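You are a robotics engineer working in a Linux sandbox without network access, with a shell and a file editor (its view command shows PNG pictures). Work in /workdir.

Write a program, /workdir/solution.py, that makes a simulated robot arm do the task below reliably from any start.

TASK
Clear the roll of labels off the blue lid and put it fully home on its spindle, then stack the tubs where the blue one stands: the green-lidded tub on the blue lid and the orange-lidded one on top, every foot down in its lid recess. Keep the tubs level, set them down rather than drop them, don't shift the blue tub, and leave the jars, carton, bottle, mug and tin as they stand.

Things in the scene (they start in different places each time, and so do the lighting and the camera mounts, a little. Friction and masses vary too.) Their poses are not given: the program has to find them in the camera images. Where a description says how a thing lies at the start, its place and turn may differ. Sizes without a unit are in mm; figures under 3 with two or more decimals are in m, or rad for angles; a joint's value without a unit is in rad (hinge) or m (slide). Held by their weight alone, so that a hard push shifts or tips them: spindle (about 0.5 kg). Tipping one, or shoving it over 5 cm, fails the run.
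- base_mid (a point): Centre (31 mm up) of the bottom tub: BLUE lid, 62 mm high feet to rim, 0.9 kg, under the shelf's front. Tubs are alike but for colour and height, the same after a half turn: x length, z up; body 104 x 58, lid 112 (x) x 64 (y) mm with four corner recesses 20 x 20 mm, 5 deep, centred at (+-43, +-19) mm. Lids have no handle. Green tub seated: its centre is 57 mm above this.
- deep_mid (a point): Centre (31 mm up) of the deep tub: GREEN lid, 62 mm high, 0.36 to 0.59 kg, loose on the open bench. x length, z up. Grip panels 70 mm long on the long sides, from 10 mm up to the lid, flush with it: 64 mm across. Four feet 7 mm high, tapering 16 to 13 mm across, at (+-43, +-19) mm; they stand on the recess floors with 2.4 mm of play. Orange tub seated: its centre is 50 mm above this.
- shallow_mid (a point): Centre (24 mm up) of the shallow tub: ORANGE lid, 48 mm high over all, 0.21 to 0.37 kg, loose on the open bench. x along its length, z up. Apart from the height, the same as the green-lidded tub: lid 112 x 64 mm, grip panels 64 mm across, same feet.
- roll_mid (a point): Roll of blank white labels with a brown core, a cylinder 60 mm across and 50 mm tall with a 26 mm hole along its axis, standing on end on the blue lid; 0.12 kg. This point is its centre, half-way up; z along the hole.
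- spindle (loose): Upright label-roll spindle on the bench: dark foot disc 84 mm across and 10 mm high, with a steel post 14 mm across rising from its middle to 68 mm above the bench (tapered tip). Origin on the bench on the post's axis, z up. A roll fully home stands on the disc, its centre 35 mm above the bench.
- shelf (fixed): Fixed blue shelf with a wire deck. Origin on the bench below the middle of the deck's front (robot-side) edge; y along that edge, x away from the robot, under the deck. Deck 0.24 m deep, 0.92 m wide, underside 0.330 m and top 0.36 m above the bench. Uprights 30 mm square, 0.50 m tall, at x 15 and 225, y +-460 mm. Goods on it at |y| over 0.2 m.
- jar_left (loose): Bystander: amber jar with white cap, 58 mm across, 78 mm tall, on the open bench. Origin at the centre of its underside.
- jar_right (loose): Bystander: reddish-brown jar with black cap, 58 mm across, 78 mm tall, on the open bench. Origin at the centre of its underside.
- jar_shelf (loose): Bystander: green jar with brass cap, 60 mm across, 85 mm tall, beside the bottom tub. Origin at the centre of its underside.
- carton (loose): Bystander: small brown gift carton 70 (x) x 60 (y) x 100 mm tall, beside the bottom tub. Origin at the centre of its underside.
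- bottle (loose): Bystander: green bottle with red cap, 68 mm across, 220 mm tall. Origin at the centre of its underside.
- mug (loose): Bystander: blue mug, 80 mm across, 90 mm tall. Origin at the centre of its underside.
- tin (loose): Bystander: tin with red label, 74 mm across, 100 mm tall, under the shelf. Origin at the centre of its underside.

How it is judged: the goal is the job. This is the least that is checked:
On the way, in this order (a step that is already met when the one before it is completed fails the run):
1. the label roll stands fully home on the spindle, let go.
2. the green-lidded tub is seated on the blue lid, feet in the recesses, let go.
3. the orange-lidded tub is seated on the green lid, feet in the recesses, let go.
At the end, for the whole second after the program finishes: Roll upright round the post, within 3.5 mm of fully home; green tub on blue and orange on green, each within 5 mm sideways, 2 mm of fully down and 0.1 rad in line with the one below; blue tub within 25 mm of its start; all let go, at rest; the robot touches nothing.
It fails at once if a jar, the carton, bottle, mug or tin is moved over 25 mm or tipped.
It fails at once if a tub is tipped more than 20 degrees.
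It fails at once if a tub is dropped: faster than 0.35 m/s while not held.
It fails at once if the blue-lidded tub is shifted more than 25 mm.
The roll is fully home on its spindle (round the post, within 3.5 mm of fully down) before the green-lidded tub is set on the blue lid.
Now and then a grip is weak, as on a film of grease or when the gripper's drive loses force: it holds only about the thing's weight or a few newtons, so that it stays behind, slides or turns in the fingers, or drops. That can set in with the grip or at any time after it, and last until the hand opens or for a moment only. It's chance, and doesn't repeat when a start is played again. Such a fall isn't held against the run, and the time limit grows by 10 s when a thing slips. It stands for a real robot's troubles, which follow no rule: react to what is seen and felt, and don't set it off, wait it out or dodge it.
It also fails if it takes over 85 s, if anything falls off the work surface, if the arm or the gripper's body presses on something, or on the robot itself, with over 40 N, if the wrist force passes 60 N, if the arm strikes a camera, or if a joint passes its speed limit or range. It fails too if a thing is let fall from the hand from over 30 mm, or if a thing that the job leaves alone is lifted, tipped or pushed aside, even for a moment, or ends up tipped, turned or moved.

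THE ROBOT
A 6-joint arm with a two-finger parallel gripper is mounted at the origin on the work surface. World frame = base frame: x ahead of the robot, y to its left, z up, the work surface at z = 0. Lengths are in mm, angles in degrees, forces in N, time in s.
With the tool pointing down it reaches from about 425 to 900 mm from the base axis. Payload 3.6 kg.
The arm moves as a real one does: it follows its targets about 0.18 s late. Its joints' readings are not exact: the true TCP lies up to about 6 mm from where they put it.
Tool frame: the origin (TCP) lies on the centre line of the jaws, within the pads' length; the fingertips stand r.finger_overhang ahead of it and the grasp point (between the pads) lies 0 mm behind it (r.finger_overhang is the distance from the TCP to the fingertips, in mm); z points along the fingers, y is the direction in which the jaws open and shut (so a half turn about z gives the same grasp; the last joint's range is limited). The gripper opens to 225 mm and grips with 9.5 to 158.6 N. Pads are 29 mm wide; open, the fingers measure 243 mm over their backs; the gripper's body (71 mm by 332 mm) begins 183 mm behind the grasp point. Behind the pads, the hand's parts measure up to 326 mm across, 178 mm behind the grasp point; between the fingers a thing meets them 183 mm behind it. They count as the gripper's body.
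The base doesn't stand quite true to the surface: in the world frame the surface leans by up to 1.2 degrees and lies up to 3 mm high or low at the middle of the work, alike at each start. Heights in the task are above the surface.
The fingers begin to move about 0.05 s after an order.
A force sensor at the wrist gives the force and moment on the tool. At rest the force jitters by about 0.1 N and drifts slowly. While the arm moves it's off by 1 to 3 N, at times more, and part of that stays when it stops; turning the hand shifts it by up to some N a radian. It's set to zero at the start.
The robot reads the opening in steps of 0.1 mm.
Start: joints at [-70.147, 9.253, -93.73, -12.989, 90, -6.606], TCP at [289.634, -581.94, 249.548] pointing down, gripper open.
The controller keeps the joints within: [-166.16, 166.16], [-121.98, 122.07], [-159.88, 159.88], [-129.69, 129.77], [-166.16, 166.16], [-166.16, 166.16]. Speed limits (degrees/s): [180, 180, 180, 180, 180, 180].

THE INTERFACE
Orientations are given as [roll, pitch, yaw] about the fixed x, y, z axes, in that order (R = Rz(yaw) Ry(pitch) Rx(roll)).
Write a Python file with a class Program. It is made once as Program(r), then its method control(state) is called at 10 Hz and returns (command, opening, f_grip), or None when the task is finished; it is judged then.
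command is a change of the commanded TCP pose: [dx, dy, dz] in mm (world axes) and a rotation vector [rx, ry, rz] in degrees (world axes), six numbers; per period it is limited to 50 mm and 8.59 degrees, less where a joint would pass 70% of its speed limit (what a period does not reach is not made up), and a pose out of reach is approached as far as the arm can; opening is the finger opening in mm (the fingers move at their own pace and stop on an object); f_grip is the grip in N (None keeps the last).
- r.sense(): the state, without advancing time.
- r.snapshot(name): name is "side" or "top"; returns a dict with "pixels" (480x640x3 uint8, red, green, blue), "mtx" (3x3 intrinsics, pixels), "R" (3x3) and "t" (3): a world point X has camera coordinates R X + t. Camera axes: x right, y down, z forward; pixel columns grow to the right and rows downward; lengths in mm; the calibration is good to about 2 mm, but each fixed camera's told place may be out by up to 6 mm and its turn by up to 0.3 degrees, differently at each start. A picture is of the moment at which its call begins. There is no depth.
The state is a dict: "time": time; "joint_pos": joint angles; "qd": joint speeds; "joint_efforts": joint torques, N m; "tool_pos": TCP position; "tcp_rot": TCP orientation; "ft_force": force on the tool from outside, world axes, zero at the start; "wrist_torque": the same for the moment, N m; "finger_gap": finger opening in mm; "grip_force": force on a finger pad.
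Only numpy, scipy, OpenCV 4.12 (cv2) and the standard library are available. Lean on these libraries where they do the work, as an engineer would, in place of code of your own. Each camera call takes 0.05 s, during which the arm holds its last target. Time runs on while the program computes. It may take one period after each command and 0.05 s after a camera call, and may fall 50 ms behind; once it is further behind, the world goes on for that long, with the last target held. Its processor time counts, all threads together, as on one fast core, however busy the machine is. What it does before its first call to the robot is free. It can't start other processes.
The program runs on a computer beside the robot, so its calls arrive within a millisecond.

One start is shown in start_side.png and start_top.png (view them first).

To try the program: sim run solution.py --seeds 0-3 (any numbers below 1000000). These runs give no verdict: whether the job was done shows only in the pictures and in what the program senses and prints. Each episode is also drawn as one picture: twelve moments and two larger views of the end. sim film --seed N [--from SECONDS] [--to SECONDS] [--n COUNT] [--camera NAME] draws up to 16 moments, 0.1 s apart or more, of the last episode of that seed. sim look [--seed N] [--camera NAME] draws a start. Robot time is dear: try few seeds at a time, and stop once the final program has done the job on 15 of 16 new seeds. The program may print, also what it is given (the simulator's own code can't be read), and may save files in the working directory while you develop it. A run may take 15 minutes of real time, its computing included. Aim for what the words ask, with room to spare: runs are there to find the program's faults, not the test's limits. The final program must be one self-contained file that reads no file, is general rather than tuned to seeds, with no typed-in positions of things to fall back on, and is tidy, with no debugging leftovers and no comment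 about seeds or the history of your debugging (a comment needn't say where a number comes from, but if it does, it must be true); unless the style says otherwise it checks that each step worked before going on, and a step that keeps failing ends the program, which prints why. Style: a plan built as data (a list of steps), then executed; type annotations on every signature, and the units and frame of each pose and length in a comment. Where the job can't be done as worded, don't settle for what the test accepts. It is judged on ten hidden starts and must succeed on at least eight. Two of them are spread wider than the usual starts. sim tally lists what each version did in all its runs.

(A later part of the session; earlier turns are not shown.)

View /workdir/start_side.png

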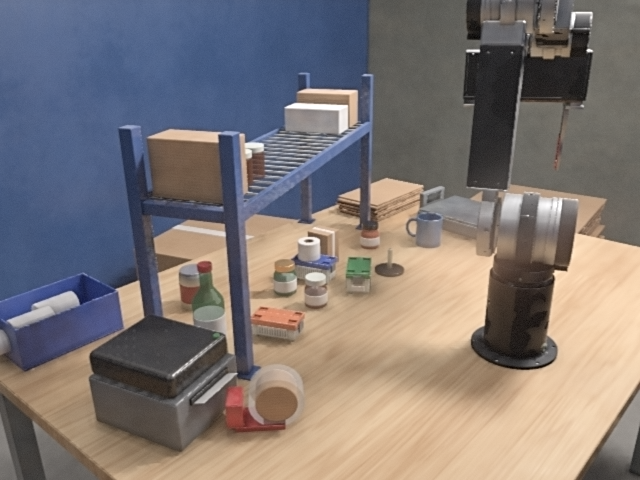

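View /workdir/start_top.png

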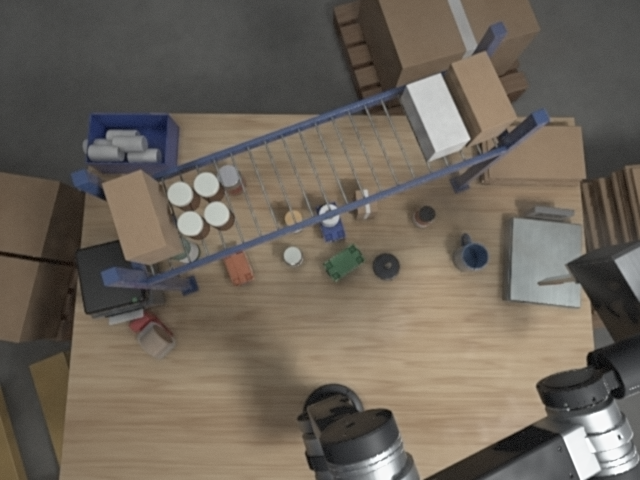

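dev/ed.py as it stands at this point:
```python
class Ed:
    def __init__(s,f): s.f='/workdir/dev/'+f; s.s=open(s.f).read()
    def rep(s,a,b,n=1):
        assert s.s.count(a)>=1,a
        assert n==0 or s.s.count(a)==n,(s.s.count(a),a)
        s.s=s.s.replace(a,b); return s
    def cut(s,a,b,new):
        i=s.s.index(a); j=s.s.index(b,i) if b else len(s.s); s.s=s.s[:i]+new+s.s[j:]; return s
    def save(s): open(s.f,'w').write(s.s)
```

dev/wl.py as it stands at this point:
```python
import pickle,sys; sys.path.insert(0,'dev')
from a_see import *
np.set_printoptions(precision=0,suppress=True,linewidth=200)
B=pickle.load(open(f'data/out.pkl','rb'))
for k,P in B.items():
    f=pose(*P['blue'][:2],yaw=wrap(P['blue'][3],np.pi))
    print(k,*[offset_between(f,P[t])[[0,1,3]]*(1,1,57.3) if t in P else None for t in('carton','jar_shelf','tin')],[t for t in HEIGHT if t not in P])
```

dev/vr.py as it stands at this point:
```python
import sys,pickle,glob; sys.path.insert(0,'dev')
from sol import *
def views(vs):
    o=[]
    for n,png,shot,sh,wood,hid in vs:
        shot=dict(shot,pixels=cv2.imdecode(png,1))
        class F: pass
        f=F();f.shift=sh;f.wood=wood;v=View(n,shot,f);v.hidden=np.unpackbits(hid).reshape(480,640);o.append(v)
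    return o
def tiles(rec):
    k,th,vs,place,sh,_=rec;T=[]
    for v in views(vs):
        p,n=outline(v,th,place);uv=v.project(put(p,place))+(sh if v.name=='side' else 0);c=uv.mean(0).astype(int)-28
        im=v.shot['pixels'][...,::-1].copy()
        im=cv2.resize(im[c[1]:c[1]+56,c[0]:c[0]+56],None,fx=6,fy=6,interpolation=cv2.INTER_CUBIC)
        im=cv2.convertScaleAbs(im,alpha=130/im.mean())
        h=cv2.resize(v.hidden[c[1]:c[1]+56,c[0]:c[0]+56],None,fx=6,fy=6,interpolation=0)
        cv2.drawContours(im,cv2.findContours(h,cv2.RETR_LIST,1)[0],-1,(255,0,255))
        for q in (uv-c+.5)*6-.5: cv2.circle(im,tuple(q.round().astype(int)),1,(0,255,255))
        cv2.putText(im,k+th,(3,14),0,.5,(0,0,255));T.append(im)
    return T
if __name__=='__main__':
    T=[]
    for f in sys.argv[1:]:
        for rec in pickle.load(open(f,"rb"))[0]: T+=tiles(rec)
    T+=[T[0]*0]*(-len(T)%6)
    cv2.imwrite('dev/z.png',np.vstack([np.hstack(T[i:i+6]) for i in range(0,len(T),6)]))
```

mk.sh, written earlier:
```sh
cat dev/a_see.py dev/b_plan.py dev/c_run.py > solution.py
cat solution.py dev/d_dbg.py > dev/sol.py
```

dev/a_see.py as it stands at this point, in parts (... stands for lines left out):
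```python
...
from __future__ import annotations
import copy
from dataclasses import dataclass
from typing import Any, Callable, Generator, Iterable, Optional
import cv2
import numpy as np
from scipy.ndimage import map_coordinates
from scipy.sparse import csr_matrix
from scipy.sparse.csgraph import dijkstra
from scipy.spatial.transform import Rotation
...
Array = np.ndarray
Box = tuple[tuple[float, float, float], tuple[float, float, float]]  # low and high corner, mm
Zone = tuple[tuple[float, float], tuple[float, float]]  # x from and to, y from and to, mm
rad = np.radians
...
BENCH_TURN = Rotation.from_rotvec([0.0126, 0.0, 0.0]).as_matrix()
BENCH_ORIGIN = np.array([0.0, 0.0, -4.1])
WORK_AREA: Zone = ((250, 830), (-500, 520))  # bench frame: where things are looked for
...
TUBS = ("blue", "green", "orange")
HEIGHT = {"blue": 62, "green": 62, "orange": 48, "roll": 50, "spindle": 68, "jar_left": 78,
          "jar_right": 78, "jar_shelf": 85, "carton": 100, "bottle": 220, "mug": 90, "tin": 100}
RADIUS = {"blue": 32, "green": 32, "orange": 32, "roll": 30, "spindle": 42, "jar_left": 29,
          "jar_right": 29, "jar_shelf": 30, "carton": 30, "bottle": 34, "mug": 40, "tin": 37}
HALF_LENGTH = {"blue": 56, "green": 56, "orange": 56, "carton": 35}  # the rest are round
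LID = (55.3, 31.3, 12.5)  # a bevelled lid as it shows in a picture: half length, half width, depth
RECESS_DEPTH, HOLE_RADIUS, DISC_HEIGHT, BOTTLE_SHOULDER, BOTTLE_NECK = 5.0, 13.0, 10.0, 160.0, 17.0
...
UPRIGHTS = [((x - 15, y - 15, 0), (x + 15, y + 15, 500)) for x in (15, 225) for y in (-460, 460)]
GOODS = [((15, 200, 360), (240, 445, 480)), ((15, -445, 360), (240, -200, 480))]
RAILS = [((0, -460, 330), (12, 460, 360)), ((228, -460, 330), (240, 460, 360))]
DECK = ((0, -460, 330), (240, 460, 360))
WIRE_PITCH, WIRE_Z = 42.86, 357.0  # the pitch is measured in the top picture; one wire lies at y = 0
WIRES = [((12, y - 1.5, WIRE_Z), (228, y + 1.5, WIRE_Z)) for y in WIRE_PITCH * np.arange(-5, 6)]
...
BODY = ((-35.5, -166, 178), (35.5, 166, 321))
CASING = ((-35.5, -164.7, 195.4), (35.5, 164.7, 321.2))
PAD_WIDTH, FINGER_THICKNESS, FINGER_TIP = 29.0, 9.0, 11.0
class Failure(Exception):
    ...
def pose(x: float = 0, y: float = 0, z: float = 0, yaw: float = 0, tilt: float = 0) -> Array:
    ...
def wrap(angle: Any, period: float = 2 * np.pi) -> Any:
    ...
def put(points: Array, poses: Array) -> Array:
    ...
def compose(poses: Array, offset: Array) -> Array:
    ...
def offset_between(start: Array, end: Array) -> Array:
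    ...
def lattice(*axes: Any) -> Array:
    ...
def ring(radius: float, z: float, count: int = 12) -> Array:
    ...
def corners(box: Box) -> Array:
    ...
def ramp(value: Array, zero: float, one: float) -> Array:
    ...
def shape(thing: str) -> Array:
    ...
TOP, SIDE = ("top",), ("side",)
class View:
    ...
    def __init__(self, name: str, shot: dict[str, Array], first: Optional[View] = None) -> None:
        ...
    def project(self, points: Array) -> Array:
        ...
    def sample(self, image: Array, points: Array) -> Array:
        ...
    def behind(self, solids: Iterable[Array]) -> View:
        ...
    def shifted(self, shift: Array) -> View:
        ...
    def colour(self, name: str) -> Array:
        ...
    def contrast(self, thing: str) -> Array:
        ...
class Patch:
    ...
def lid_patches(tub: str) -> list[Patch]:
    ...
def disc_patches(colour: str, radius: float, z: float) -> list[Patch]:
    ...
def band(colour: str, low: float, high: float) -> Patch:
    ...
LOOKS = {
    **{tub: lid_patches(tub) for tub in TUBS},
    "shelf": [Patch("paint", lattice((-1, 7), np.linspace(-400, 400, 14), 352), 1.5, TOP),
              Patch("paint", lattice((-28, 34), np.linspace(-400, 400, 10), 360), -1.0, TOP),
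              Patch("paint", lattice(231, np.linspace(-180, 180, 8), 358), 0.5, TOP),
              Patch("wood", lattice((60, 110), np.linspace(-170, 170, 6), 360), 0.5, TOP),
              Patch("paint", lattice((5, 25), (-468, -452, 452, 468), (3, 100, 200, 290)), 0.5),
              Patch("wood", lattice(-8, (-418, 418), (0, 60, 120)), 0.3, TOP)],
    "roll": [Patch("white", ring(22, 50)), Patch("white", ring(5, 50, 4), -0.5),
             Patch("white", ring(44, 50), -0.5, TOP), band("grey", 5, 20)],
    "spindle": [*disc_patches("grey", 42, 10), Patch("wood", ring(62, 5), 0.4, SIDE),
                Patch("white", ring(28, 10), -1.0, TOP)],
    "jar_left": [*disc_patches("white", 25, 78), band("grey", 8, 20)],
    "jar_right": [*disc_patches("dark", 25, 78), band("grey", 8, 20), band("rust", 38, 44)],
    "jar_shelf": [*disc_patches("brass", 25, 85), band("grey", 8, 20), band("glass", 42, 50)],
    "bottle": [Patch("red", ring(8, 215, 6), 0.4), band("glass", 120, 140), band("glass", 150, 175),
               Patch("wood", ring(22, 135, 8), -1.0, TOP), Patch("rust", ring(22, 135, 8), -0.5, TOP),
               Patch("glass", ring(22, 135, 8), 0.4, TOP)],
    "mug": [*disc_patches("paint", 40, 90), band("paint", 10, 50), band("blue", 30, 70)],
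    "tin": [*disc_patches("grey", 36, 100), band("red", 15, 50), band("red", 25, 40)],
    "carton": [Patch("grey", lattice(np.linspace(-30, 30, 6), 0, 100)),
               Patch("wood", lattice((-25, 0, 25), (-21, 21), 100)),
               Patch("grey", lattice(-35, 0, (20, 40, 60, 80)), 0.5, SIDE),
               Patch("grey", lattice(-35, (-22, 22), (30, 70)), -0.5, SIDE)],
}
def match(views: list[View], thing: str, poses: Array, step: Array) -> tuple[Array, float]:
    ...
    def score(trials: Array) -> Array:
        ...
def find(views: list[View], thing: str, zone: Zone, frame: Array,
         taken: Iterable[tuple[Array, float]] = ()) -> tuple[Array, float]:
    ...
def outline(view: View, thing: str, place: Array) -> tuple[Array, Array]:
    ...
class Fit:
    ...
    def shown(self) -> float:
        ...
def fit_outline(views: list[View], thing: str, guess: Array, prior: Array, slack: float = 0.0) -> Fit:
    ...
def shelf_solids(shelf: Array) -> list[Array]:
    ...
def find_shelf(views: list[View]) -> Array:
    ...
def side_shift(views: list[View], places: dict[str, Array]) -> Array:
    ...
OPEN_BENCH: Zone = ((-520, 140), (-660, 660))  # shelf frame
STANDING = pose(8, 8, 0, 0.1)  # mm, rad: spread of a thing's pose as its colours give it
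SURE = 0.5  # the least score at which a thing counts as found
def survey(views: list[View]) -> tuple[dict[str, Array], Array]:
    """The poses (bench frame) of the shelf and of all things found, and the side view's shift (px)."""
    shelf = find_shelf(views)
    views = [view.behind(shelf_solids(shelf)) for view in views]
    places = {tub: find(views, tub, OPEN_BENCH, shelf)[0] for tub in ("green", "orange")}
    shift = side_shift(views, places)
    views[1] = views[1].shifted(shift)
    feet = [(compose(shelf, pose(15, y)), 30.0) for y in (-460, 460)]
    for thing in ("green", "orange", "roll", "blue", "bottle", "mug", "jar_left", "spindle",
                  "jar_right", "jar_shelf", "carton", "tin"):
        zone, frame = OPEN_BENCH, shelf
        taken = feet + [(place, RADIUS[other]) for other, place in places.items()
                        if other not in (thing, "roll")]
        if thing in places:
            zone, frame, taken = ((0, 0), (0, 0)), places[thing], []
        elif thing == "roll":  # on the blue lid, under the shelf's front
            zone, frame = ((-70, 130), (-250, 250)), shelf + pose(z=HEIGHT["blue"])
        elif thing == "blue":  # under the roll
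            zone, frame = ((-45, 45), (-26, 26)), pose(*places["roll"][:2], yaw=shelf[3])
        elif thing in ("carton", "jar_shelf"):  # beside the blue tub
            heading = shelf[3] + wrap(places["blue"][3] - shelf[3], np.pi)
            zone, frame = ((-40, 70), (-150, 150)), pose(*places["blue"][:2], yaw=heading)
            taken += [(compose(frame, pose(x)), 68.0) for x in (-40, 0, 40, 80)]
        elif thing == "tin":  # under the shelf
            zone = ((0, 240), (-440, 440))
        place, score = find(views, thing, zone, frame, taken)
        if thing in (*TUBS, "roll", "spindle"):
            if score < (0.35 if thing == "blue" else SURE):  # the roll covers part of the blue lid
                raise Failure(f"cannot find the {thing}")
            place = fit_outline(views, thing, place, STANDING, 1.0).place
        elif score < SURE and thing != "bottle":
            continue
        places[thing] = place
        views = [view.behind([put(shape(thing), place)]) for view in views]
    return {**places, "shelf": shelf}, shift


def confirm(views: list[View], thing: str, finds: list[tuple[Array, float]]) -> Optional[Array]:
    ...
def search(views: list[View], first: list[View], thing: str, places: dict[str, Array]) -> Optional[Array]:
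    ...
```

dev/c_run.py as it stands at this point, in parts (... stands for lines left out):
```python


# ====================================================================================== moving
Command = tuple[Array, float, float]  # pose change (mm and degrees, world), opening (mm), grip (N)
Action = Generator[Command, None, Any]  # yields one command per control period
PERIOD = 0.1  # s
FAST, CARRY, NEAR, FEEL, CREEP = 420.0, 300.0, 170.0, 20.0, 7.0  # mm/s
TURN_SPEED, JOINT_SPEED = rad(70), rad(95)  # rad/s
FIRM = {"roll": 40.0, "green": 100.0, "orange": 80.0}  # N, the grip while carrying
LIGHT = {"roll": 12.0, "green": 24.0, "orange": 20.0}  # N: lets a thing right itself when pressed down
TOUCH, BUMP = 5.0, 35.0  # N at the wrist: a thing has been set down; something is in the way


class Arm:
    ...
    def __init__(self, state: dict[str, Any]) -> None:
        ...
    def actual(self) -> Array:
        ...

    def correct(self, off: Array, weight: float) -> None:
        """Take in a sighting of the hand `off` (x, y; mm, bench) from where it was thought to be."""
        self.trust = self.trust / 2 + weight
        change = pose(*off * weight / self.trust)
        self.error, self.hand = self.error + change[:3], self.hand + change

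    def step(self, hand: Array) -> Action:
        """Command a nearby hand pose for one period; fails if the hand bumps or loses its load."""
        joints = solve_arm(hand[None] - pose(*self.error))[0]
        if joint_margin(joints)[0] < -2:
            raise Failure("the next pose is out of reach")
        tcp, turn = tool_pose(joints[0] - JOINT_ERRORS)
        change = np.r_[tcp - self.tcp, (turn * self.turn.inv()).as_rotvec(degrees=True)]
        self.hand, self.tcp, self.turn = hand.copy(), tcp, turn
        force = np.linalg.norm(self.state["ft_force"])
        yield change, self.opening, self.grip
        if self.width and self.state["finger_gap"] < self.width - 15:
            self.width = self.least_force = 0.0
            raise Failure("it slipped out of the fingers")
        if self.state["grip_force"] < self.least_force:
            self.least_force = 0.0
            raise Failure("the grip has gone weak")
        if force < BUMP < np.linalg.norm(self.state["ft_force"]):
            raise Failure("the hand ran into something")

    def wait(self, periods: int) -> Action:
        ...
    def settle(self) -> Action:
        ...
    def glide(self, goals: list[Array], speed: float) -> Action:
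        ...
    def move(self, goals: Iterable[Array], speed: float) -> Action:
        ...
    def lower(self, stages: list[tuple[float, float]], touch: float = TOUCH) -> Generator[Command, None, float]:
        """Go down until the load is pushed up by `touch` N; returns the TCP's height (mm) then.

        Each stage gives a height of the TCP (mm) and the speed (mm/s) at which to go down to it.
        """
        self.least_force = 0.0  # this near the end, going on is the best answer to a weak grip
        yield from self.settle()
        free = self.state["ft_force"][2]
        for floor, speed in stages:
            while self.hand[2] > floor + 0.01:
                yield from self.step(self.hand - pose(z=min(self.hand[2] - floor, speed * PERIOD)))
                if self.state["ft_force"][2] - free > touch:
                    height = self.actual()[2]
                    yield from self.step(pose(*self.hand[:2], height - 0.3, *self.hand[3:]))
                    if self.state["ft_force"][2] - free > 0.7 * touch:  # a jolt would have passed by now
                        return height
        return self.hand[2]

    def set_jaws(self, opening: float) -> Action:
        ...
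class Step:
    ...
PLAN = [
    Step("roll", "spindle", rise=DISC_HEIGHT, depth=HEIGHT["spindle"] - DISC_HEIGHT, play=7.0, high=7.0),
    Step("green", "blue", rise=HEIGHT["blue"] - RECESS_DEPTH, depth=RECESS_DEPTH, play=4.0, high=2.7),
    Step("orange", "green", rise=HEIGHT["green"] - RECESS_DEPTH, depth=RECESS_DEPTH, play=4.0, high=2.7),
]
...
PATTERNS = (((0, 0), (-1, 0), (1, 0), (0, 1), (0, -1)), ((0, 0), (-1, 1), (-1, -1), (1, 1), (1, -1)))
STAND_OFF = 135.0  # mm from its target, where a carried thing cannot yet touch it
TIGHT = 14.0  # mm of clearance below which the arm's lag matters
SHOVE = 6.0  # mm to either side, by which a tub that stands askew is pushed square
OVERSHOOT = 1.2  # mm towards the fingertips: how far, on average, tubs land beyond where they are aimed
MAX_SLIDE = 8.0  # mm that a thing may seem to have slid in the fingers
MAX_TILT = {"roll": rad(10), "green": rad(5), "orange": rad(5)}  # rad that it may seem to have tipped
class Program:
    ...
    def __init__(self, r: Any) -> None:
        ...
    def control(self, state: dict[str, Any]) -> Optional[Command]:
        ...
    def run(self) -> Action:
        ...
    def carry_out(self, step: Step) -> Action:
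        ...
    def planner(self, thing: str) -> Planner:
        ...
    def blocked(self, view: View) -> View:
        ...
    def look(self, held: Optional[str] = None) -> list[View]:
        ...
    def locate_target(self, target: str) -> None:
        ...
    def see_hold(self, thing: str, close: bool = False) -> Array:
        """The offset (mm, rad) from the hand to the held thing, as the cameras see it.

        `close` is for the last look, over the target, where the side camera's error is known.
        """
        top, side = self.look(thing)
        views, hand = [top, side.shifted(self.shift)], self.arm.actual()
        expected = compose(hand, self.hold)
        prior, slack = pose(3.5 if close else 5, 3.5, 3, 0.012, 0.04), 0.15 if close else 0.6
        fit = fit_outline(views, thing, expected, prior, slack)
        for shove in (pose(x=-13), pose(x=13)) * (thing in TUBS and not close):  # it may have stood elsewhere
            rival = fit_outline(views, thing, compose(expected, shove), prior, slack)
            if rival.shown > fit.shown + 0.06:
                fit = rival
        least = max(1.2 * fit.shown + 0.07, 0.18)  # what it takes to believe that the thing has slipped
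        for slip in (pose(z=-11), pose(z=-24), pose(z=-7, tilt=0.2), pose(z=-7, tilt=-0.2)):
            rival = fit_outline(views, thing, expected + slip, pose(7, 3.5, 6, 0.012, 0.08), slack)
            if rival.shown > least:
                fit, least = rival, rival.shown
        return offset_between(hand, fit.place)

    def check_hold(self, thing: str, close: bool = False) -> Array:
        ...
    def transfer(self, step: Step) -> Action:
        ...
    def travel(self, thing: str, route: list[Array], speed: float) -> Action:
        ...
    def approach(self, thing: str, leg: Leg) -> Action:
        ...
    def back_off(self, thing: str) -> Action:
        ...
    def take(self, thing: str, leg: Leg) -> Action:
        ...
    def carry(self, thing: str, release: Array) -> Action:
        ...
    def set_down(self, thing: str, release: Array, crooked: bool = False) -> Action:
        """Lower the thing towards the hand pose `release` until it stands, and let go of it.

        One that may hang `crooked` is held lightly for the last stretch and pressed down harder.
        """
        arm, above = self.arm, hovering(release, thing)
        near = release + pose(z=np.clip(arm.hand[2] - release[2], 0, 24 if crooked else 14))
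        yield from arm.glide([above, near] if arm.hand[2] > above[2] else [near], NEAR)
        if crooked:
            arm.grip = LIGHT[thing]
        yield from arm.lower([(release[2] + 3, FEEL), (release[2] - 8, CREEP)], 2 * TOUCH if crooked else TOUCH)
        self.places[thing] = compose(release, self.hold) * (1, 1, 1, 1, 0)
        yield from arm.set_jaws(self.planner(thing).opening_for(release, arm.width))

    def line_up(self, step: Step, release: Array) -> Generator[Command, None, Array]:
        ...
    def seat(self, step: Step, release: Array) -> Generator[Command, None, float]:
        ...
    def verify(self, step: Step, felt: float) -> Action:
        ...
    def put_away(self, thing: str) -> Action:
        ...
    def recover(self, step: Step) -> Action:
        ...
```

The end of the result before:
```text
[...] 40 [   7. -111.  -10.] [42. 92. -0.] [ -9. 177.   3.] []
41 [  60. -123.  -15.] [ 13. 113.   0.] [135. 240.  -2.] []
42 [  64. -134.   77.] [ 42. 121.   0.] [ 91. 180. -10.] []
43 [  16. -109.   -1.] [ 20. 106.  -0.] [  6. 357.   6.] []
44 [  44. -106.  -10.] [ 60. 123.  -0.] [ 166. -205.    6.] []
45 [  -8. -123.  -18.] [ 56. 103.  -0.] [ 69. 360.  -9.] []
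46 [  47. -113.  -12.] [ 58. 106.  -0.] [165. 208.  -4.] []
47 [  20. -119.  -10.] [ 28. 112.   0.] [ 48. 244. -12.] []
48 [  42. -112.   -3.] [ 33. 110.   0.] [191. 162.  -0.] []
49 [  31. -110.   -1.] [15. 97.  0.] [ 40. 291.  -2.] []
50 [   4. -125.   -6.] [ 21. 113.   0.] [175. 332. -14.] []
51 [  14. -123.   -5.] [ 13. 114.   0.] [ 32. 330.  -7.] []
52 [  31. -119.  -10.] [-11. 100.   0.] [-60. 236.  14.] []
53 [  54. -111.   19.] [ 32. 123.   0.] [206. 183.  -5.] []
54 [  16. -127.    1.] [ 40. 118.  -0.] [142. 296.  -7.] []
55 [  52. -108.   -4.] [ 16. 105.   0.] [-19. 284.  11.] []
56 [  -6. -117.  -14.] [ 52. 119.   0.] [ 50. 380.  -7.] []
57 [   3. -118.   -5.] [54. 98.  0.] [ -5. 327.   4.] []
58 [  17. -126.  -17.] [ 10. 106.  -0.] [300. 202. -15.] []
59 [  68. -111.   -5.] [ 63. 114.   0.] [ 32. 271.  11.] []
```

```bash
cd /workdir && export OMP_NUM_THREADS=1 OPENBLAS_NUM_THREADS=1; python3 - <<'E'
import sys; sys.path.insert(0,'dev')
from ed import Ed
e=Ed('a_see.py')
e.rep('''elif score < SURE and thing != "bottle":''','''elif score < SURE and thing not in ("bottle", "jar_shelf"):  # for these a doubtful place beats none''')
e.save()
E
python3 dev/tv.py | grep -v '^[0-9]* [0-9]' ; python3 dev/wl.py | grep -E '^(10|34|37) '; sh dev/mk.sh; cat > dev/wm.py <<'E'
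import sys,glob,pickle,os; sys.path.insert(0,'dev')
from vr import *
import sol
R=[]
for f in sorted(glob.glob('data/run_[0-9]*.pkl'),key=os.path.getmtime)[-24:]:
    S,L,P=pickle.load(open(f,'rb'))
    for rec in S:
        k,th,vs,place,sh,guess=rec
        if k!='see_ho' or th=='roll' or np.linalg.norm(guess[:2]-P['blue'][:2])>15: continue
        V=views(vs); shelf=P['shelf']
        along=np.linspace(-4,4,400,endpoint=False)
        deck=put(lattice(np.arange(25,215,3),along*WIRE_PITCH,WIRE_Z),shelf)
        pr=np.median(V[0].sample(V[0].cool,deck).reshape(-1,400),0); ph=np.angle(pr@np.exp(2j*np.pi*along))/2/np.pi
        s2=compose(shelf,pose(y=ph*WIRE_PITCH)); W=[v.behind([put(corners(b),s2) for b in WIRES]) for v in V]
        o=[offset_between(guess,sol._fo(v,th,guess,pose(3.5,py,3,.012,.04),.15).place)[:3] for v,py in((V,3.5),(W,3.5),(W,1.5))]
        R.append(o);print(f[9:-4],th,*o)
R=np.array(R);print(R.mean(0),R.std(0))
E
python3 dev/wm.py
```

```text
10 [  34. -115.   -6.] [ 52. 116.   0.] [ 20. 213.  10.] []
34 [  60. -124.   14.] [ 52. 103.   0.] [226. 156. -13.] []
37 [  28. -118.   10.] [55. 91. -0.] [ 44. 402.   2.] []
5504_34 green [ 0.9 -0.4 -3.8] [ 0.9 -0.  -3.7] [ 0.9 -0.  -3.7]
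5504_34 orange [ 1.9 -2.3 -1.2] [ 1.9 -2.3 -1.2] [ 1.7 -0.9 -0.8]
5540_105 green [ 0.5  2.6 -0.2] [ 0.9  2.8 -0.3] [ 1.1  1.1 -1.2]
5458_50 green [ 0.2 -0.8 -3.6] [ 0.1  0.1 -3.3] [ 0.1  0.1 -3.3]
5458_50 orange [0.1 1.6 1.5] [0.  2.2 1.7] [0.2 0.7 1.2]
5421_9 green [ 0.6  3.2 -3.6] [ 0.9  3.1 -3.7] [ 1.4  1.2 -4.4]
6294_10 green [ 0.3  2.7 -2.7] [ 0.3  2.7 -2.7] [ 0.5  2.4 -2.8]
6294_10 orange [0.3 1.3 0.1] [0.4 1.3 0.1] [ 0.6  0.8 -0.2]
6500_14 green [-0.8  1.1 -2.7] [-0.9  0.9 -2.8] [-1.   0.5 -2.9]
6500_14 orange [-3.4  3.2 -1. ] [-3.2  2.1 -1.4] [-2.8  0.8 -1.9]
6471_22 green [ 1.4 -0.3 -1.8] [ 1.4 -0.3 -1.8] [ 1.4 -0.2 -1.8]
6471_22 orange [ 0.7  4.7 -0.3] [ 0.7  4.7 -0.3] [ 1.5  0.8 -1.5]
6421_25 green [ 4.7 -1.  -1.7] [ 4.7 -1.  -1.7] [ 4.6 -0.7 -1.6]
6421_25 orange [-0.5 -0.5  0.8] [-0.5 -0.5  0.8] [-0.5 -0.3  0.9]
6400_19 green [ 0.6  1.7 -2. ] [ 0.6  1.7 -2. ] [ 1.   0.6 -1.7]
6400_19 orange [-0.8 -0.6 -1.4] [-0.1 -0.6 -1.3] [-0.1 -0.4 -1.3]
5538_40 green [-0.1  3.1 -1.7] [-0.1  3.1 -1.7] [ 0.3  2.1 -2.3]
5538_40 green [-2.4  1.1 -3.1] [-2.4  1.2 -3. ] [-2.2  0.8 -3.3]
5538_40 orange [ 1.9  2.3 -1. ] [ 1.7  2.2 -1. ] [ 2.5  1.  -1.9]
6372_25 green [1.8 0.  0.6] [1.8 0.  0.6] [1.8 0.  0.6]
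6372_25 orange [1.7 0.7 0.1] [1.5 0.7 0.1] [1.6 0.6 0.1]
6562_4 green [ 2.5  0.7 -1.1] [ 1.3  1.  -0.9] [ 1.8  0.5 -1.1]
6562_4 orange [ 2.2  3.8 -0.3] [ 2.2  3.8 -0.3] [ 2.7  2.2 -1. ]
6388_15 green [-3.5 -0.7 -2.2] [-3.5 -0.7 -2.2] [-3.6 -0.6 -2.1]
6388_15 orange [ 1.3 -1.3 -2. ] [ 1.   0.6 -1.5] [ 0.8  0.4 -1.5]
6410_29 green [ 4.5  0.3 -1.5] [ 3.3  1.  -1.1] [ 4.2  0.4 -1.4]
6410_29 orange [-2.8 -1.6 -1.7] [-1.6 -1.  -1.5] [-1.8 -0.6 -1.3]
6478_15 green [ 0.8  0.7 -3.9] [ 0.8  0.7 -3.9] [ 0.9  0.6 -4. ]
6478_15 orange [ 0.9  0.3 -0.8] [ 0.7  0.8 -0.6] [ 0.8  0.5 -0.7]
6298_40 green [ 0.2 -1.1 -3.3] [ 0.2 -1.1 -3.3] [ 0.1 -0.9 -3.5]
6298_40 orange [-0.5  1.   0.2] [-0.5  1.   0.2] [-0.4  0.6  0.1]
5408_15 green [ 0.4  0.4 -2.7] [ 0.2  0.7 -2.6] [ 0.3  0.4 -2.7]
5408_15 orange [-0.5  2.9 -0.5] [-0.8  1.9 -0.8] [-0.6  1.  -1.2]
6360_5 green [-1.9  0.3  0.3] [-1.9  0.3  0.3] [-1.9  0.2  0.3]
6360_5 green [ 0.  -0.3 -2.3] [ 0.  -0.3 -2.3] [ 0.  -0.2 -2.3]
6360_5 green [-1.   0.6 -1.4] [-1.   0.6 -1.4] [-1.   0.5 -1.4]
6360_5 orange [ 0.3 -1.  -1.3] [ 0.3 -0.9 -1.3] [ 0.3 -0.5 -1. ]
5314_4 green [ 3.3  1.9 -1.1] [ 3.3  1.9 -1.1] [ 3.4  1.5 -1.3]
5314_4 orange [ 1.9 -1.6  0.3] [ 1.9 -1.6  0.3] [ 1.8 -1.2  0.4]
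6466_15 green [ 0.1  1.5 -5.1] [ 0.1  1.5 -5.1] [ 0.2  1.2 -5.2]
6466_15 orange [ 1.1  2.  -2. ] [ 1.1  2.  -2. ] [ 1.1  1.6 -2.2]
6512_25 green [ 0.4  0.7 -1.7] [ 0.4  0.7 -1.7] [ 0.6  0.4 -1.8]
6512_25 orange [-1.6 -0.1 -2.4] [-1.6 -0.  -2.4] [-1.6 -0.  -2.4]
6360_20 green [-0.1  0.3 -4.1] [-0.4  1.7 -3.5] [-0.2  0.7 -3.9]
6360_20 orange [-0.7  1.1 -1. ] [-1.2  2.1 -0.4] [-0.7  0.8 -1.1]
5320_40 green [-0.2  5.1  1.2] [ 0.9  2.2 -0. ] [ 2.2  0.5 -0.8]
5320_40 orange [-1.   5.9  2.6] [-0.4  2.7  1.3] [0.1 0.9 0.5]
5680_30 green [ 1.  -1.6 -0.5] [ 0.9 -1.6 -0.5] [ 0.8 -1.  -0.3]
5680_30 orange [-0.4  0.3 -0.6] [-0.5  0.3 -0.5] [-0.4  0.3 -0.6]
[[ 0.3  0.9 -1.4]
 [ 0.3  0.9 -1.4]
 [ 0.5  0.4 -1.6]] [[1.7 1.8 1.6]
 [1.5 1.5 1.4]
 [1.6 0.8 1.4]]
```

```bash
cd /workdir && export OMP_NUM_THREADS=1 OPENBLAS_NUM_THREADS=1; python3 - <<'E'
import sys; sys.path.insert(0,'dev')
from ed import Ed
e=Ed('c_run.py')
e.rep('''        prior, slack = pose(3.5 if close else 5, 3.5, 3, 0.012, 0.04), 0.15 if close else 0.6
''','''        across = 1.7 if close and thing in TUBS else 3.5  # mm: the jaws centre it, and the shelf hides its edges
        prior, slack = pose(3.5 if close else 5, across, 3, 0.012, 0.04), 0.15 if close else 0.6
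''')
e.rep('''    def step(self, hand: Array) -> Action:
        """Command a nearby hand pose for one period; fails if the hand bumps or loses its load."""
''','''    def step(self, hand: Array, bump: float = BUMP) -> Action:
        """Command a nearby hand pose for one period; fails if the load is lost or `bump` N is met."""
''')
e.rep("if force < BUMP < np","if force < bump < np")
e.rep("self.hand - pose(z=min(self.hand[2] - floor, speed * PERIOD)))","self.hand - pose(z=min(self.hand[2] - floor, speed * PERIOD)), np.inf)")
e.rep("height - 0.3, *self.hand[3:]))","height - 0.3, *self.hand[3:]), np.inf)")
e.rep('''        if crooked:
            arm.grip = LIGHT[thing]
        yield from arm.lower([(release[2] + 3, FEEL)''','''        if crooked or thing not in TUBS:
            arm.grip = LIGHT[thing]
        yield from arm.lower([(release[2] + 4, FEEL)''')
e.rep("170.0, 20.0, 7.0","170.0, 20.0, 6.5")
e.save()
E
sh dev/mk.sh; cat dev/tp.py; time python3 dev/tp.py 2>&1 | cut -c1-200 | tail -70
```

```text
import sys,time,pickle,numpy as np
src=open('dev/a_see.py').read()+open('dev/b_plan.py').read()
open('dev/ab.py','w').write(src); sys.path.insert(0,'dev')
from ab import *
np.set_printoptions(precision=0,suppress=True,linewidth=200)
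o=pickle.load(open('data/out.pkl','rb'));D=pose(1,1,1,57.3,57.3)
eyes=[np.array([350,40,1300.]),np.array([-455,1155,730.])]
h0=pose(289.6,-578,258,rad(-63.5),0);print(np.degrees(solve_arm(h0[None])[0]))
for k,P in o.items():
    if len(sys.argv)>1 and str(k) not in sys.argv: continue
    P=dict(P);h=h0;s='';t=time.process_time();T=0
    try:
      for th,tg,dz in (('roll','spindle',10),('green','blue',57),('orange','green',57)):
        pl=Planner(P,th,eyes);goal=P[tg]+pose(z=dz);L=pl.legs(h,goal,tg)
        R=pl.route(h,pl.way_in(L[0].grip,False),90);n=[len(R)];T+=sum(travel_time(a,b)+.35 for a,b in zip([h]+R,R))
        for l in L:
            a=pl.way_in(l.grip,True);R=pl.route(a,pl.way_in(l.release,True),float(width_held(th,l.hold)),l.hold);n.append(len(R));T+=sum(travel_time(a,b)+.35 for a,b in zip([a]+R,R))
        ends=np.array([L[0].grip,L[-1].release]);c=np.minimum(pl.room(hovering(ends,th)),pl.room(ends))
        s+=f' |{th[0]} {"E" if L[0].hold[3] else "R" if len(L)>1 else " "} {L[0].grip[3:]*57.3}{L[-1].release[3:]*57.3}{L[0].hold[0]:.0f},{L[-1].hold[0]:.0f} c{c} f{pl.finger_room(ends[:1],width_held(th,L[0].hold[None])+16,"blue")} s{pl.sight(hovering(ends[1:],th))*10} {n}'
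        h=pl.way_in(L[-1].release,False);P[th]=goal
    except Failure as e: s+=f' {h*D} {L[0].grip*D} '+' FAIL '+th+' '+str(e)
    print(k,'%.1f %.0f'%(time.process_time()-t,T),s)
[[-70.  10. -93. -12.  90.  -7.]]
0 0.8 12  |r   [-4. 24.][-51.  24.]0,0 c[24. 41.] f[30.] s[10.] [1, 1] |g R [-2.  0.][ 5. 33.]0,-3 c[47. 25.] f[19.] s[10.] [1, 1, 2] |o   [42. 35.][ 5. 35.]6,6 c[18. 23.] f[65.] s[10.] [2, 2]
1 0.5 12  |r   [ 2. 23.][-45.  23.]0,0 c[26. 22.] f[35.] s[10.] [1, 1] |g R [42.  0.][ 1. 32.]0,-3 c[55. 28.] f[56.] s[10.] [1, 1, 1] |o   [-38.  24.][ 1. 24.]6,6 c[26. 18.] f[54.] s[6.] [2, 2]
2 0.9 13  |r   [-3. 21.][-62.  21.]0,0 c[24. 31.] f[37.] s[10.] [1, 1] |g R [14.  0.][-16.  33.]0,-3 c[22. 24.] f[50.] s[10.] [1, 1, 1] |o R [-18.   5.][-16.  38.]-3,6 c[57. 21.] f[79.] s[10.] [2, 1, 
3 0.7 13  |r   [ 1. 26.][-21.  26.]0,0 c[43. 30.] f[35.] s[10.] [1, 1] |g R [-61.  21.][-11.  30.]-3,6 c[22. 24.] f[73.] s[10.] [1, 1, 1] |o E [10.  5.][-11.  35.]-1,6 c[29. 20.] f[80.] s[10.] [2, 1, 
4 0.6 13  |r   [ 1. 23.][25. 23.]0,0 c[27. 37.] f[32.] s[10.] [1, 1] |g E [13. 23.][-8. 32.]-10,-3 c[26. 24.] f[19.] s[10.] [2, 1, 2] |o R [-1.  0.][-8. 35.]0,-3 c[64. 25.] f[99.] s[10.] [2, 1, 2]
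5 0.4 12  |r   [-4. 27.][ 9. 27.]0,0 c[25. 21.] f[19.] s[10.] [1, 1] |g R [-11.   0.][-12.  33.]0,-3 c[34. 21.] f[37.] s[10.] [1, 1, 1] |o E [-16.  15.][-12.  36.]-4,6 c[37. 24.] f[23.] s[10.] [2, 1, 
6 0.5 13  |r   [ 1. 27.][-13.  27.]0,0 c[25. 29.] f[41.] s[10.] [1, 1] |g R [-7.  0.][-6. 32.]0,6 c[50. 29.] f[52.] s[10.] [1, 1, 1] |o R [-48.  15.][-6. 36.]6,-3 c[20. 26.] f[58.] s[10.] [2, 1, 2]
7 0.7 13  |r   [ 4. 24.][-58.  24.]0,0 c[27. 42.] f[27.] s[10.] [1, 1] |g R [-33.   0.][-3. 32.]0,-3 c[42. 30.] f[71.] s[10.] [1, 1, 2] |o E [-3.  0.][-3. 35.]-0,-3 c[76. 27.] f[90.] s[10.] [2, 1, 2]
8 0.4 12  |r   [-0. 26.][47. 26.]0,0 c[28. 38.] f[38.] s[10.] [1, 1] |g E [-22.  17.][ 6. 32.]-7,6 c[27. 29.] f[35.] s[10.] [1, 1, 1] |o R [-22.   5.][ 6. 35.]-3,-3 c[55. 24.] f[68.] s[10.] [1, 1, 2]
9 0.5 14  |r   [ 2. 20.][25. 20.]0,0 c[23. 24.] f[34.] s[10.] [1, 1] |g E [15. 23.][13. 33.]-10,-3 c[34. 25.] f[25.] s[10.] [2, 1, 1] |o R [-31.   0.][13. 38.]0,6 c[51. 22.] f[84.] s[10.] [1, 1, 2]
10 0.4 11  |r   [-2. 24.][-3. 24.]0,0 c[25. 26.] f[33.] s[10.] [1, 1] |g   [57. 26.][-13.  26.]6,6 c[15. 20.] f[66.] s[6.] [1, 1] |o R [-19. -10.][-13.  35.]-6,6 c[39. 29.] f[46.] s[10.] [1, 1, 2]
11 0.4 11  |r   [45. 54.][92. 54.]0,0 c[24. 22.] f[11.] s[10.] [2, 1] |g   [47. 29.][ 8. 29.]6,6 c[63. 18.] f[38.] s[10.] [1, 1] |o R [59. 15.][ 8. 27.]22,30 c[ 9. 16.] f[45.] s[10.] [1, 2, 2]
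12 0.6 11  |r   [-4. 24.][-50.  24.]0,0 c[28. 26.] f[34.] s[10.] [1, 1] |g E [7. 0.][ 9. 32.]-0,-3 c[29. 25.] f[22.] s[10.] [1, 1, 1] |o R [9. 0.][ 9. 39.]0,-3 c[41. 25.] f[13.] s[10.] [2, 1, 2]
13 1.1 14  |r   [-7. 24.][17. 24.]0,0 c[25. 25.] f[34.] s[8.] [2, 1] |g R [37. 57.][-18.  32.]22,-3 c[ 9. 29.] f[16.] s[10.] [3, 1, 3] |o R [4. 0.][-18.  38.]0,-3 c[39. 25.] f[19.] s[10.] [2, 1, 2]
14 0.6 14  |r   [-167.  -30.][-82. -30.]-0,-0 c[24. 38.] f[45.] s[10.] [1, 2] |g   [90. 32.][10. 32.]-3,-3 c[21. 33.] f[10.] s[10.] [2, 2] |o R [-48.  10.][10. 36.]-3,-3 c[34. 24.] f[84.] s[10.] [1, 1
15 0.1 5  |r R [ 2. 23.][2. 0.]0,-0 c[25. 40.] f[42.] s[2.] [1, 1, 1] [453.  71. 143.   2.   0.] [563. -67.  90.   2.  23.]  FAIL green no grip on the green is within reach and clear of the shelf
16 0.4 12  |r   [-1. 20.][23. 20.]0,0 c[25. 39.] f[37.] s[10.] [1, 1] |g   [74. 29.][ 9. 29.]6,6 c[17. 23.] f[94.] s[9.] [1, 1] |o R [-42.   0.][-171.  -40.]0,3 c[30. 21.] f[48.] s[10.] [1, 1, 2]
17 0.4 12  |r   [-2. 24.][23. 24.]0,0 c[28. 30.] f[18.] s[10.] [1, 1] |g   [-44.  24.][ 4. 24.]-3,-3 c[24. 17.] f[35.] s[6.] [2, 1] |o R [-15.   0.][ 4. 33.]0,-3 c[38. 27.] f[16.] s[10.] [1, 1, 2]
18 0.7 11  |r   [-16.  20.][-30.  20.]0,0 c[20. 24.] f[37.] s[10.] [2, 1] |g R [-80.  54.][-18.  32.]6,-3 c[20. 36.] f[26.] s[10.] [1, 1, 1] |o   [-19.  17.][-18.  17.]22,22 c[ 6. 15.] f[70.] s[5.] [2
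19 0.4 11  |r   [-4. 26.][-39.  26.]0,0 c[24. 52.] f[46.] s[10.] [1, 1] |g R [4. 0.][ 2. 32.]0,6 c[71. 28.] f[61.] s[10.] [1, 1, 1] |o R [4. 0.][ 2. 35.]0,-3 c[49. 26.] f[20.] s[10.] [1, 1, 2]
20 0.3 11  |r   [-12.  30.][36. 30.]0,0 c[18. 14.] f[10.] s[8.] [1, 1] |g R [41. 10.][15. 32.]-3,14 c[31. 30.] f[72.] s[10.] [1, 1, 1] |o   [75. 41.][15. 41.]-3,-3 c[51. 21.] f[43.] s[10.] [1, 2]
21 0.5 12  |r   [-13.  33.][-51.  33.]0,0 c[24. 35.] f[32.] s[10.] [1, 1] |g R [-48.   0.][-15.  33.]0,-3 c[39. 25.] f[22.] s[10.] [1, 1, 1] |o R [-19.   0.][-15.  39.]0,6 c[76. 27.] f[38.] s[10.] [2,
22 0.5 12  |r   [-0. 20.][25. 20.]0,0 c[23. 24.] f[35.] s[10.] [1, 1] |g   [-26.  30.][ 9. 30.]-3,-3 c[20. 27.] f[13.] s[9.] [2, 1] |o E [-7.  0.][ 9. 36.]-0,-3 c[68. 23.] f[30.] s[10.] [2, 1, 2]
23 0.4 12  |r   [-4. 26.][46. 26.]0,0 c[26. 27.] f[29.] s[10.] [1, 1] |g E [22. 21.][-12.  32.]-9,-3 c[22. 29.] f[10.] s[10.] [1, 1, 1] |o R [8. 5.][-12.  35.]-3,6 c[31. 24.] f[114.] s[10.] [2, 1, 2]
24 0.6 13  |r   [ 1. 26.][12. 26.]0,0 c[28. 26.] f[34.] s[10.] [1, 1] |g   [-54.  32.][-10.  32.]-3,-3 c[22. 27.] f[82.] s[10.] [2, 1] |o R [55.  0.][-10.  35.]0,6 c[47. 21.] f[84.] s[10.] [2, 1, 2]
25 0.5 13  |r   [-168.  -30.][-121.  -30.]-0,-0 c[38. 23.] f[44.] s[9.] [1, 1] |g R [-145.    0.][14. 32.]0,-3 c[42. 26.] f[127.] s[10.] [1, 1, 2] |o E [-4.  0.][14. 39.]-0,-3 c[52. 27.] f[64.] s[10.]
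26 0.4 13  |r   [-0. 27.][-13.  27.]0,0 c[37. 33.] f[48.] s[10.] [1, 1] |g R [-48.   5.][-9. 33.]-3,-3 c[30. 29.] f[38.] s[10.] [1, 1, 1] |o R [55. 15.][-9. 38.]-3,-3 c[24. 21.] f[60.] s[10.] [1, 1, 2
27 0.6 12  |r   [ 2. 26.][-59.  26.]0,0 c[26. 17.] f[31.] s[10.] [1, 1] |g R [-42.  15.][-9. 32.]-3,-3 c[27. 21.] f[15.] s[10.] [1, 1, 2] |o   [20. 36.][-9. 36.]6,6 c[22. 19.] f[68.] s[10.] [2, 2]
28 0.5 12  |r   [-3. 18.][-85.  18.]0,0 c[25. 74.] f[49.] s[10.] [1, 1] |g   [-6. 23.][-6. 23.]6,6 c[14. 24.] f[32.] s[6.] [2, 1] |o   [75. 32.][-6. 32.]-3,-3 c[25. 27.] f[78.] s[10.] [1, 2]
29 0.4 13  |r   [ 0. 29.][12. 29.]0,0 c[28. 37.] f[30.] s[10.] [1, 1] |g R [15.  5.][-7. 33.]-3,-3 c[36. 33.] f[65.] s[10.] [1, 1, 1] |o R [-38.   0.][-7. 38.]0,-3 c[28. 25.] f[50.] s[10.] [1, 1, 2]
30 0.4 11  |r   [-2. 21.][-51.  21.]0,0 c[24. 41.] f[36.] s[10.] [1, 1] |g R [-30.  15.][12. 32.]-3,6 c[45. 31.] f[18.] s[10.] [1, 1, 1] |o R [21.  0.][12. 36.]0,6 c[45. 22.] f[69.] s[10.] [1, 1, 2]
31 0.4 11  |r   [ 1. 24.][24. 24.]0,0 c[29. 44.] f[40.] s[10.] [1, 1] |g R [40.  0.][-11.  33.]0,-3 c[41. 23.] f[52.] s[10.] [1, 1, 2] |o   [-76.  35.][-11.  35.]6,6 c[22. 15.] f[26.] s[10.] [1, 2]
32 0.6 13  |r   [-2. 21.][22. 21.]0,0 c[25. 30.] f[31.] s[10.] [1, 1] |g R [-18.  21.][-0. 32.]-3,6 c[16. 29.] f[47.] s[10.] [2, 1, 2] |o   [71. 36.][-0. 36.]-3,-3 c[21. 27.] f[28.] s[10.] [1, 2]
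33 0.5 13  |r   [-2. 26.][-61.  26.]0,0 c[25. 24.] f[39.] s[10.] [1, 1] |g   [91. 30.][ 5. 30.]-3,-3 c[33. 32.] f[21.] s[9.] [2, 1] |o R [-71.   0.][ 5. 35.]0,-3 c[44. 24.] f[62.] s[10.] [1, 1, 2]
34 1.2 14  |r   [51. 57.][87. 57.]0,0 c[ 8. 17.] f[46.] s[10.] [2, 3] |g E [11.  0.][28. 26.]-0,14 c[35. 10.] f[121.] s[10.] [5, 1, 1] |o R [-6.  0.][28. 27.]0,37 c[37. 15.] f[22.] s[10.] [2, 1, 2]
35 0.6 13  |r   [ 3. 24.][63. 24.]0,0 c[28. 25.] f[34.] s[10.] [1, 1] |g E [ 4. 10.][16. 35.]-4,-3 c[35. 36.] f[49.] s[10.] [1, 1, 1] |o R [-31.  15.][16. 39.]-3,-3 c[18. 25.] f[31.] s[10.] [2, 1, 2]
36 0.6 12  |r   [ 0. 27.][-13.  27.]0,0 c[42. 22.] f[35.] s[10.] [1, 1] |g R [-27.   0.][10. 33.]0,-3 c[42. 26.] f[72.] s[10.] [2, 1, 2] |o E [-12.   0.][10. 36.]-0,6 c[28. 22.] f[27.] s[10.] [1, 1, 2
37 0.5 13  |r   [ 3. 26.][72. 26.]0,0 c[24. 31.] f[30.] s[10.] [1, 1] |g E [35. 26.][-1. 33.]-11,-3 c[25. 36.] f[67.] s[10.] [1, 1, 1] |o   [77. 33.][-1. 33.]-3,-3 c[37. 23.] f[61.] s[10.] [1, 2]
38 0.6 9  |r   [-18.  20.][-53.  20.]0,0 c[26. 44.] f[23.] s[10.] [3, 1] |g E [-2.  0.][-30.  29.]-0,6 c[28. 19.] f[51.] s[10.] [1, 1, 2] [532.   7. 151. -30.  29.] [437.  -1.  32.  -2.   0.]  FAIL or
39 0.7 13  |r   [ 1. 29.][23. 29.]0,0 c[29. 42.] f[26.] s[10.] [1, 1] |g R [20.  0.][-11.  32.]0,-3 c[56. 29.] f[26.] s[10.] [1, 1, 2] |o R [41. 27.][-11.  36.]-3,6 c[25. 28.] f[27.] s[10.] [2, 1, 2]
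40 0.5 11  |r   [-2. 24.][70. 24.]0,0 c[23. 28.] f[19.] s[10.] [1, 1] |g   [-11.  32.][-6. 32.]-3,-3 c[20. 39.] f[71.] s[10.] [2, 1] |o   [-48.  24.][-6. 24.]14,14 c[23. 14.] f[66.] s[6.] [2, 2]
41 0.4 12  |r   [ 7. 21.][-5. 21.]0,0 c[17. 22.] f[36.] s[9.] [1, 1] |g R [13.  0.][10. 24.]0,6 c[29. 21.] f[45.] s[8.] [1, 1, 1] |o E [-6. 15.][10. 27.]-4,6 c[36. 16.] f[46.] s[10.] [2, 1, 2]
42 0.4 11  |r   [-1. 21.][48. 21.]0,0 c[34. 22.] f[52.] s[10.] [1, 1] |g E [-5.  0.][11. 32.]-0,-3 c[93. 34.] f[54.] s[10.] [1, 1, 1] |o   [-54.  29.][11. 29.]6,6 c[18. 14.] f[68.] s[8.] [2, 2]
43 0.5 12  |r   [ 5. 24.][15. 24.]0,0 c[24. 26.] f[28.] s[10.] [1, 1] |g R [57.  0.][-4. 33.]0,-3 c[36. 24.] f[82.] s[10.] [1, 1, 1] |o R [-14.  15.][-4. 36.]-3,-3 c[25. 26.] f[70.] s[10.] [2, 1, 2]
44 0.5 11  |r   [ 2. 23.][39. 23.]0,0 c[25. 34.] f[27.] s[10.] [1, 1] |g   [79. 32.][-4. 32.]-3,-3 c[40. 26.] f[64.] s[10.] [1, 1] |o R [-66.   5.][-4. 33.]-3,-3 c[24. 27.] f[93.] s[10.] [2, 1, 2]
45 0.4 12  |r   [ 1. 29.][13. 29.]0,0 c[38. 21.] f[37.] s[10.] [1, 1] |g E [-30.  17.][10. 33.]-7,-3 c[26. 28.] f[45.] s[10.] [2, 1, 1] |o R [11.  0.][10. 39.]0,-3 c[36. 23.] f[36.] s[10.] [1, 1, 2]
46 1.2 13  |r   [-8. 24.][-9. 24.]0,0 c[22. 14.] f[30.] s[8.] [2, 1] |g R [3. 5.][-5. 26.]14,-3 c[10. 19.] f[16.] s[9.] [1, 1, 2] |o E [-28.  10.][-5. 27.]-3,6 c[15. 15.] f[36.] s[10.] [2, 1, 2]
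47 0.5 11  |r   [-2. 27.][ 9. 27.]0,0 c[32. 31.] f[33.] s[10.] [1, 1] |g E [ -1. -10.][ 9. 35.]4,-3 c[19. 22.] f[57.] s[10.] [1, 1, 2] |o R [44. 27.][ 9. 38.]-3,6 c[23. 19.] f[31.] s[10.] [2, 1, 2]
48 1.1 14  |r R [ 7. 26.][9. 0.]0,-0 c[18. 27.] f[32.] s[2.] [2, 2, 1] |g E [2. 0.][ 9. 24.]-0,-3 c[40. 20.] f[116.] s[8.] [1, 1, 2] |o R [-25.  15.][ 9. 26.]-3,6 c[20. 18.] f[51.] s[9.] [2, 1, 2]
49 2.3 18  |r   [-14.  21.][-51.  21.]0,0 c[27. 35.] f[23.] s[10.] [4, 1] |g R [-27.   5.][-13.  24.]-3,-3 c[24. 25.] f[17.] s[8.] [1, 1, 2] |o R [-89.  57.][-13.  27.]-3,-3 c[ 6. 21.] f[-3.] s[10.] [
50 0.5 12  |r   [-4. 23.][-16.  23.]0,0 c[22. 12.] f[40.] s[9.] [1, 1] |g R [31.  5.][10. 30.]-3,6 c[36. 16.] f[58.] s[10.] [1, 1, 1] |o R [67. 51.][10. 30.]6,30 c[23. 16.] f[13.] s[10.] [2, 1, 2]
51 0.5 11  |r   [-2. 24.][10. 24.]0,0 c[27. 32.] f[39.] s[10.] [1, 1] |g R [-106.    0.][ 5. 33.]0,-3 c[73. 36.] f[77.] s[10.] [2, 1, 1] |o   [45. 36.][ 5. 36.]-3,-3 c[17. 21.] f[9.] s[10.] [1, 2]
52 0.9 15  |r   [-3. 21.][57. 21.]0,0 c[25. 36.] f[18.] s[10.] [1, 1] |g R [ 9. 23.][-17.  35.]-3,-3 c[27. 26.] f[32.] s[10.] [2, 1, 1] |o R [-3.  0.][-17.  39.]0,6 c[87. 22.] f[65.] s[10.] [2, 1, 2]
53 0.4 12  |r   [ 9. 24.][32. 24.]0,0 c[20. 40.] f[37.] s[10.] [1, 1] |g   [18. 21.][13. 21.]6,6 c[21. 17.] f[79.] s[6.] [2, 1] |o E [27.  5.][13. 26.]-1,6 c[20. 16.] f[48.] s[10.] [1, 1, 2]
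54 1.6 13  |r   [-10.  23.][-23.  23.]0,0 c[24. 25.] f[40.] s[10.] [2, 1] |g E [ 4. 10.][-4. 23.]-4,14 c[ 9. 16.] f[39.] s[6.] [2, 1, 1] |o   [29. 27.][-4. 27.]14,14 c[18. 14.] f[54.] s[10.] [2, 2]
55 0.7 13  |r   [-1. 26.][-83.  26.]0,0 c[26. 39.] f[24.] s[10.] [1, 2] |g   [66. 32.][-10.  32.]-3,-3 c[48. 27.] f[21.] s[10.] [2, 1] |o R [-21.   0.][-10.  33.]0,6 c[38. 24.] f[95.] s[10.] [2, 1, 2]
56 0.5 11  |r   [-2. 21.][59. 21.]0,0 c[24. 35.] f[36.] s[10.] [1, 1] |g   [43. 26.][ 5. 26.]6,6 c[26. 22.] f[66.] s[6.] [1, 1] |o R [46. 18.][ 5. 33.]37,6 c[15. 26.] f[27.] s[10.] [2, 1, 2]
57 0.4 11  |r   [ 3. 26.][ 1. 26.]0,0 c[28. 42.] f[33.] s[10.] [1, 1] |g   [44. 32.][-3. 32.]14,14 c[10. 35.] f[22.] s[10.] [2, 1] |o R [71.  0.][-3. 36.]-0,-3 c[26. 33.] f[53.] s[10.] [2, 1, 2]
58 1.1 14  |r   [26. 27.][49. 27.]0,0 c[25. 25.] f[30.] s[10.] [1, 1] |g R [-16.  21.][29. 32.]30,-3 c[13. 20.] f[50.] s[10.] [2, 3, 1] |o R [-45.  10.][29. 36.]-3,6 c[30. 18.] f[37.] s[10.] [2, 1, 2]
59 0.7 11  |r   [-9. 26.][-92.  26.]0,0 c[26. 31.] f[39.] s[10.] [1, 1] |g R [-89.  48.][-19.  30.]-3,6 c[24. 17.] f[37.] s[10.] [1, 1, 1] |o R [9. 0.][-19.  35.]0,6 c[43. 15.] f[56.] s[10.] [2, 1, 2]

real	0m37.178s
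user	0m36.750s
sys	0m0.407s
```

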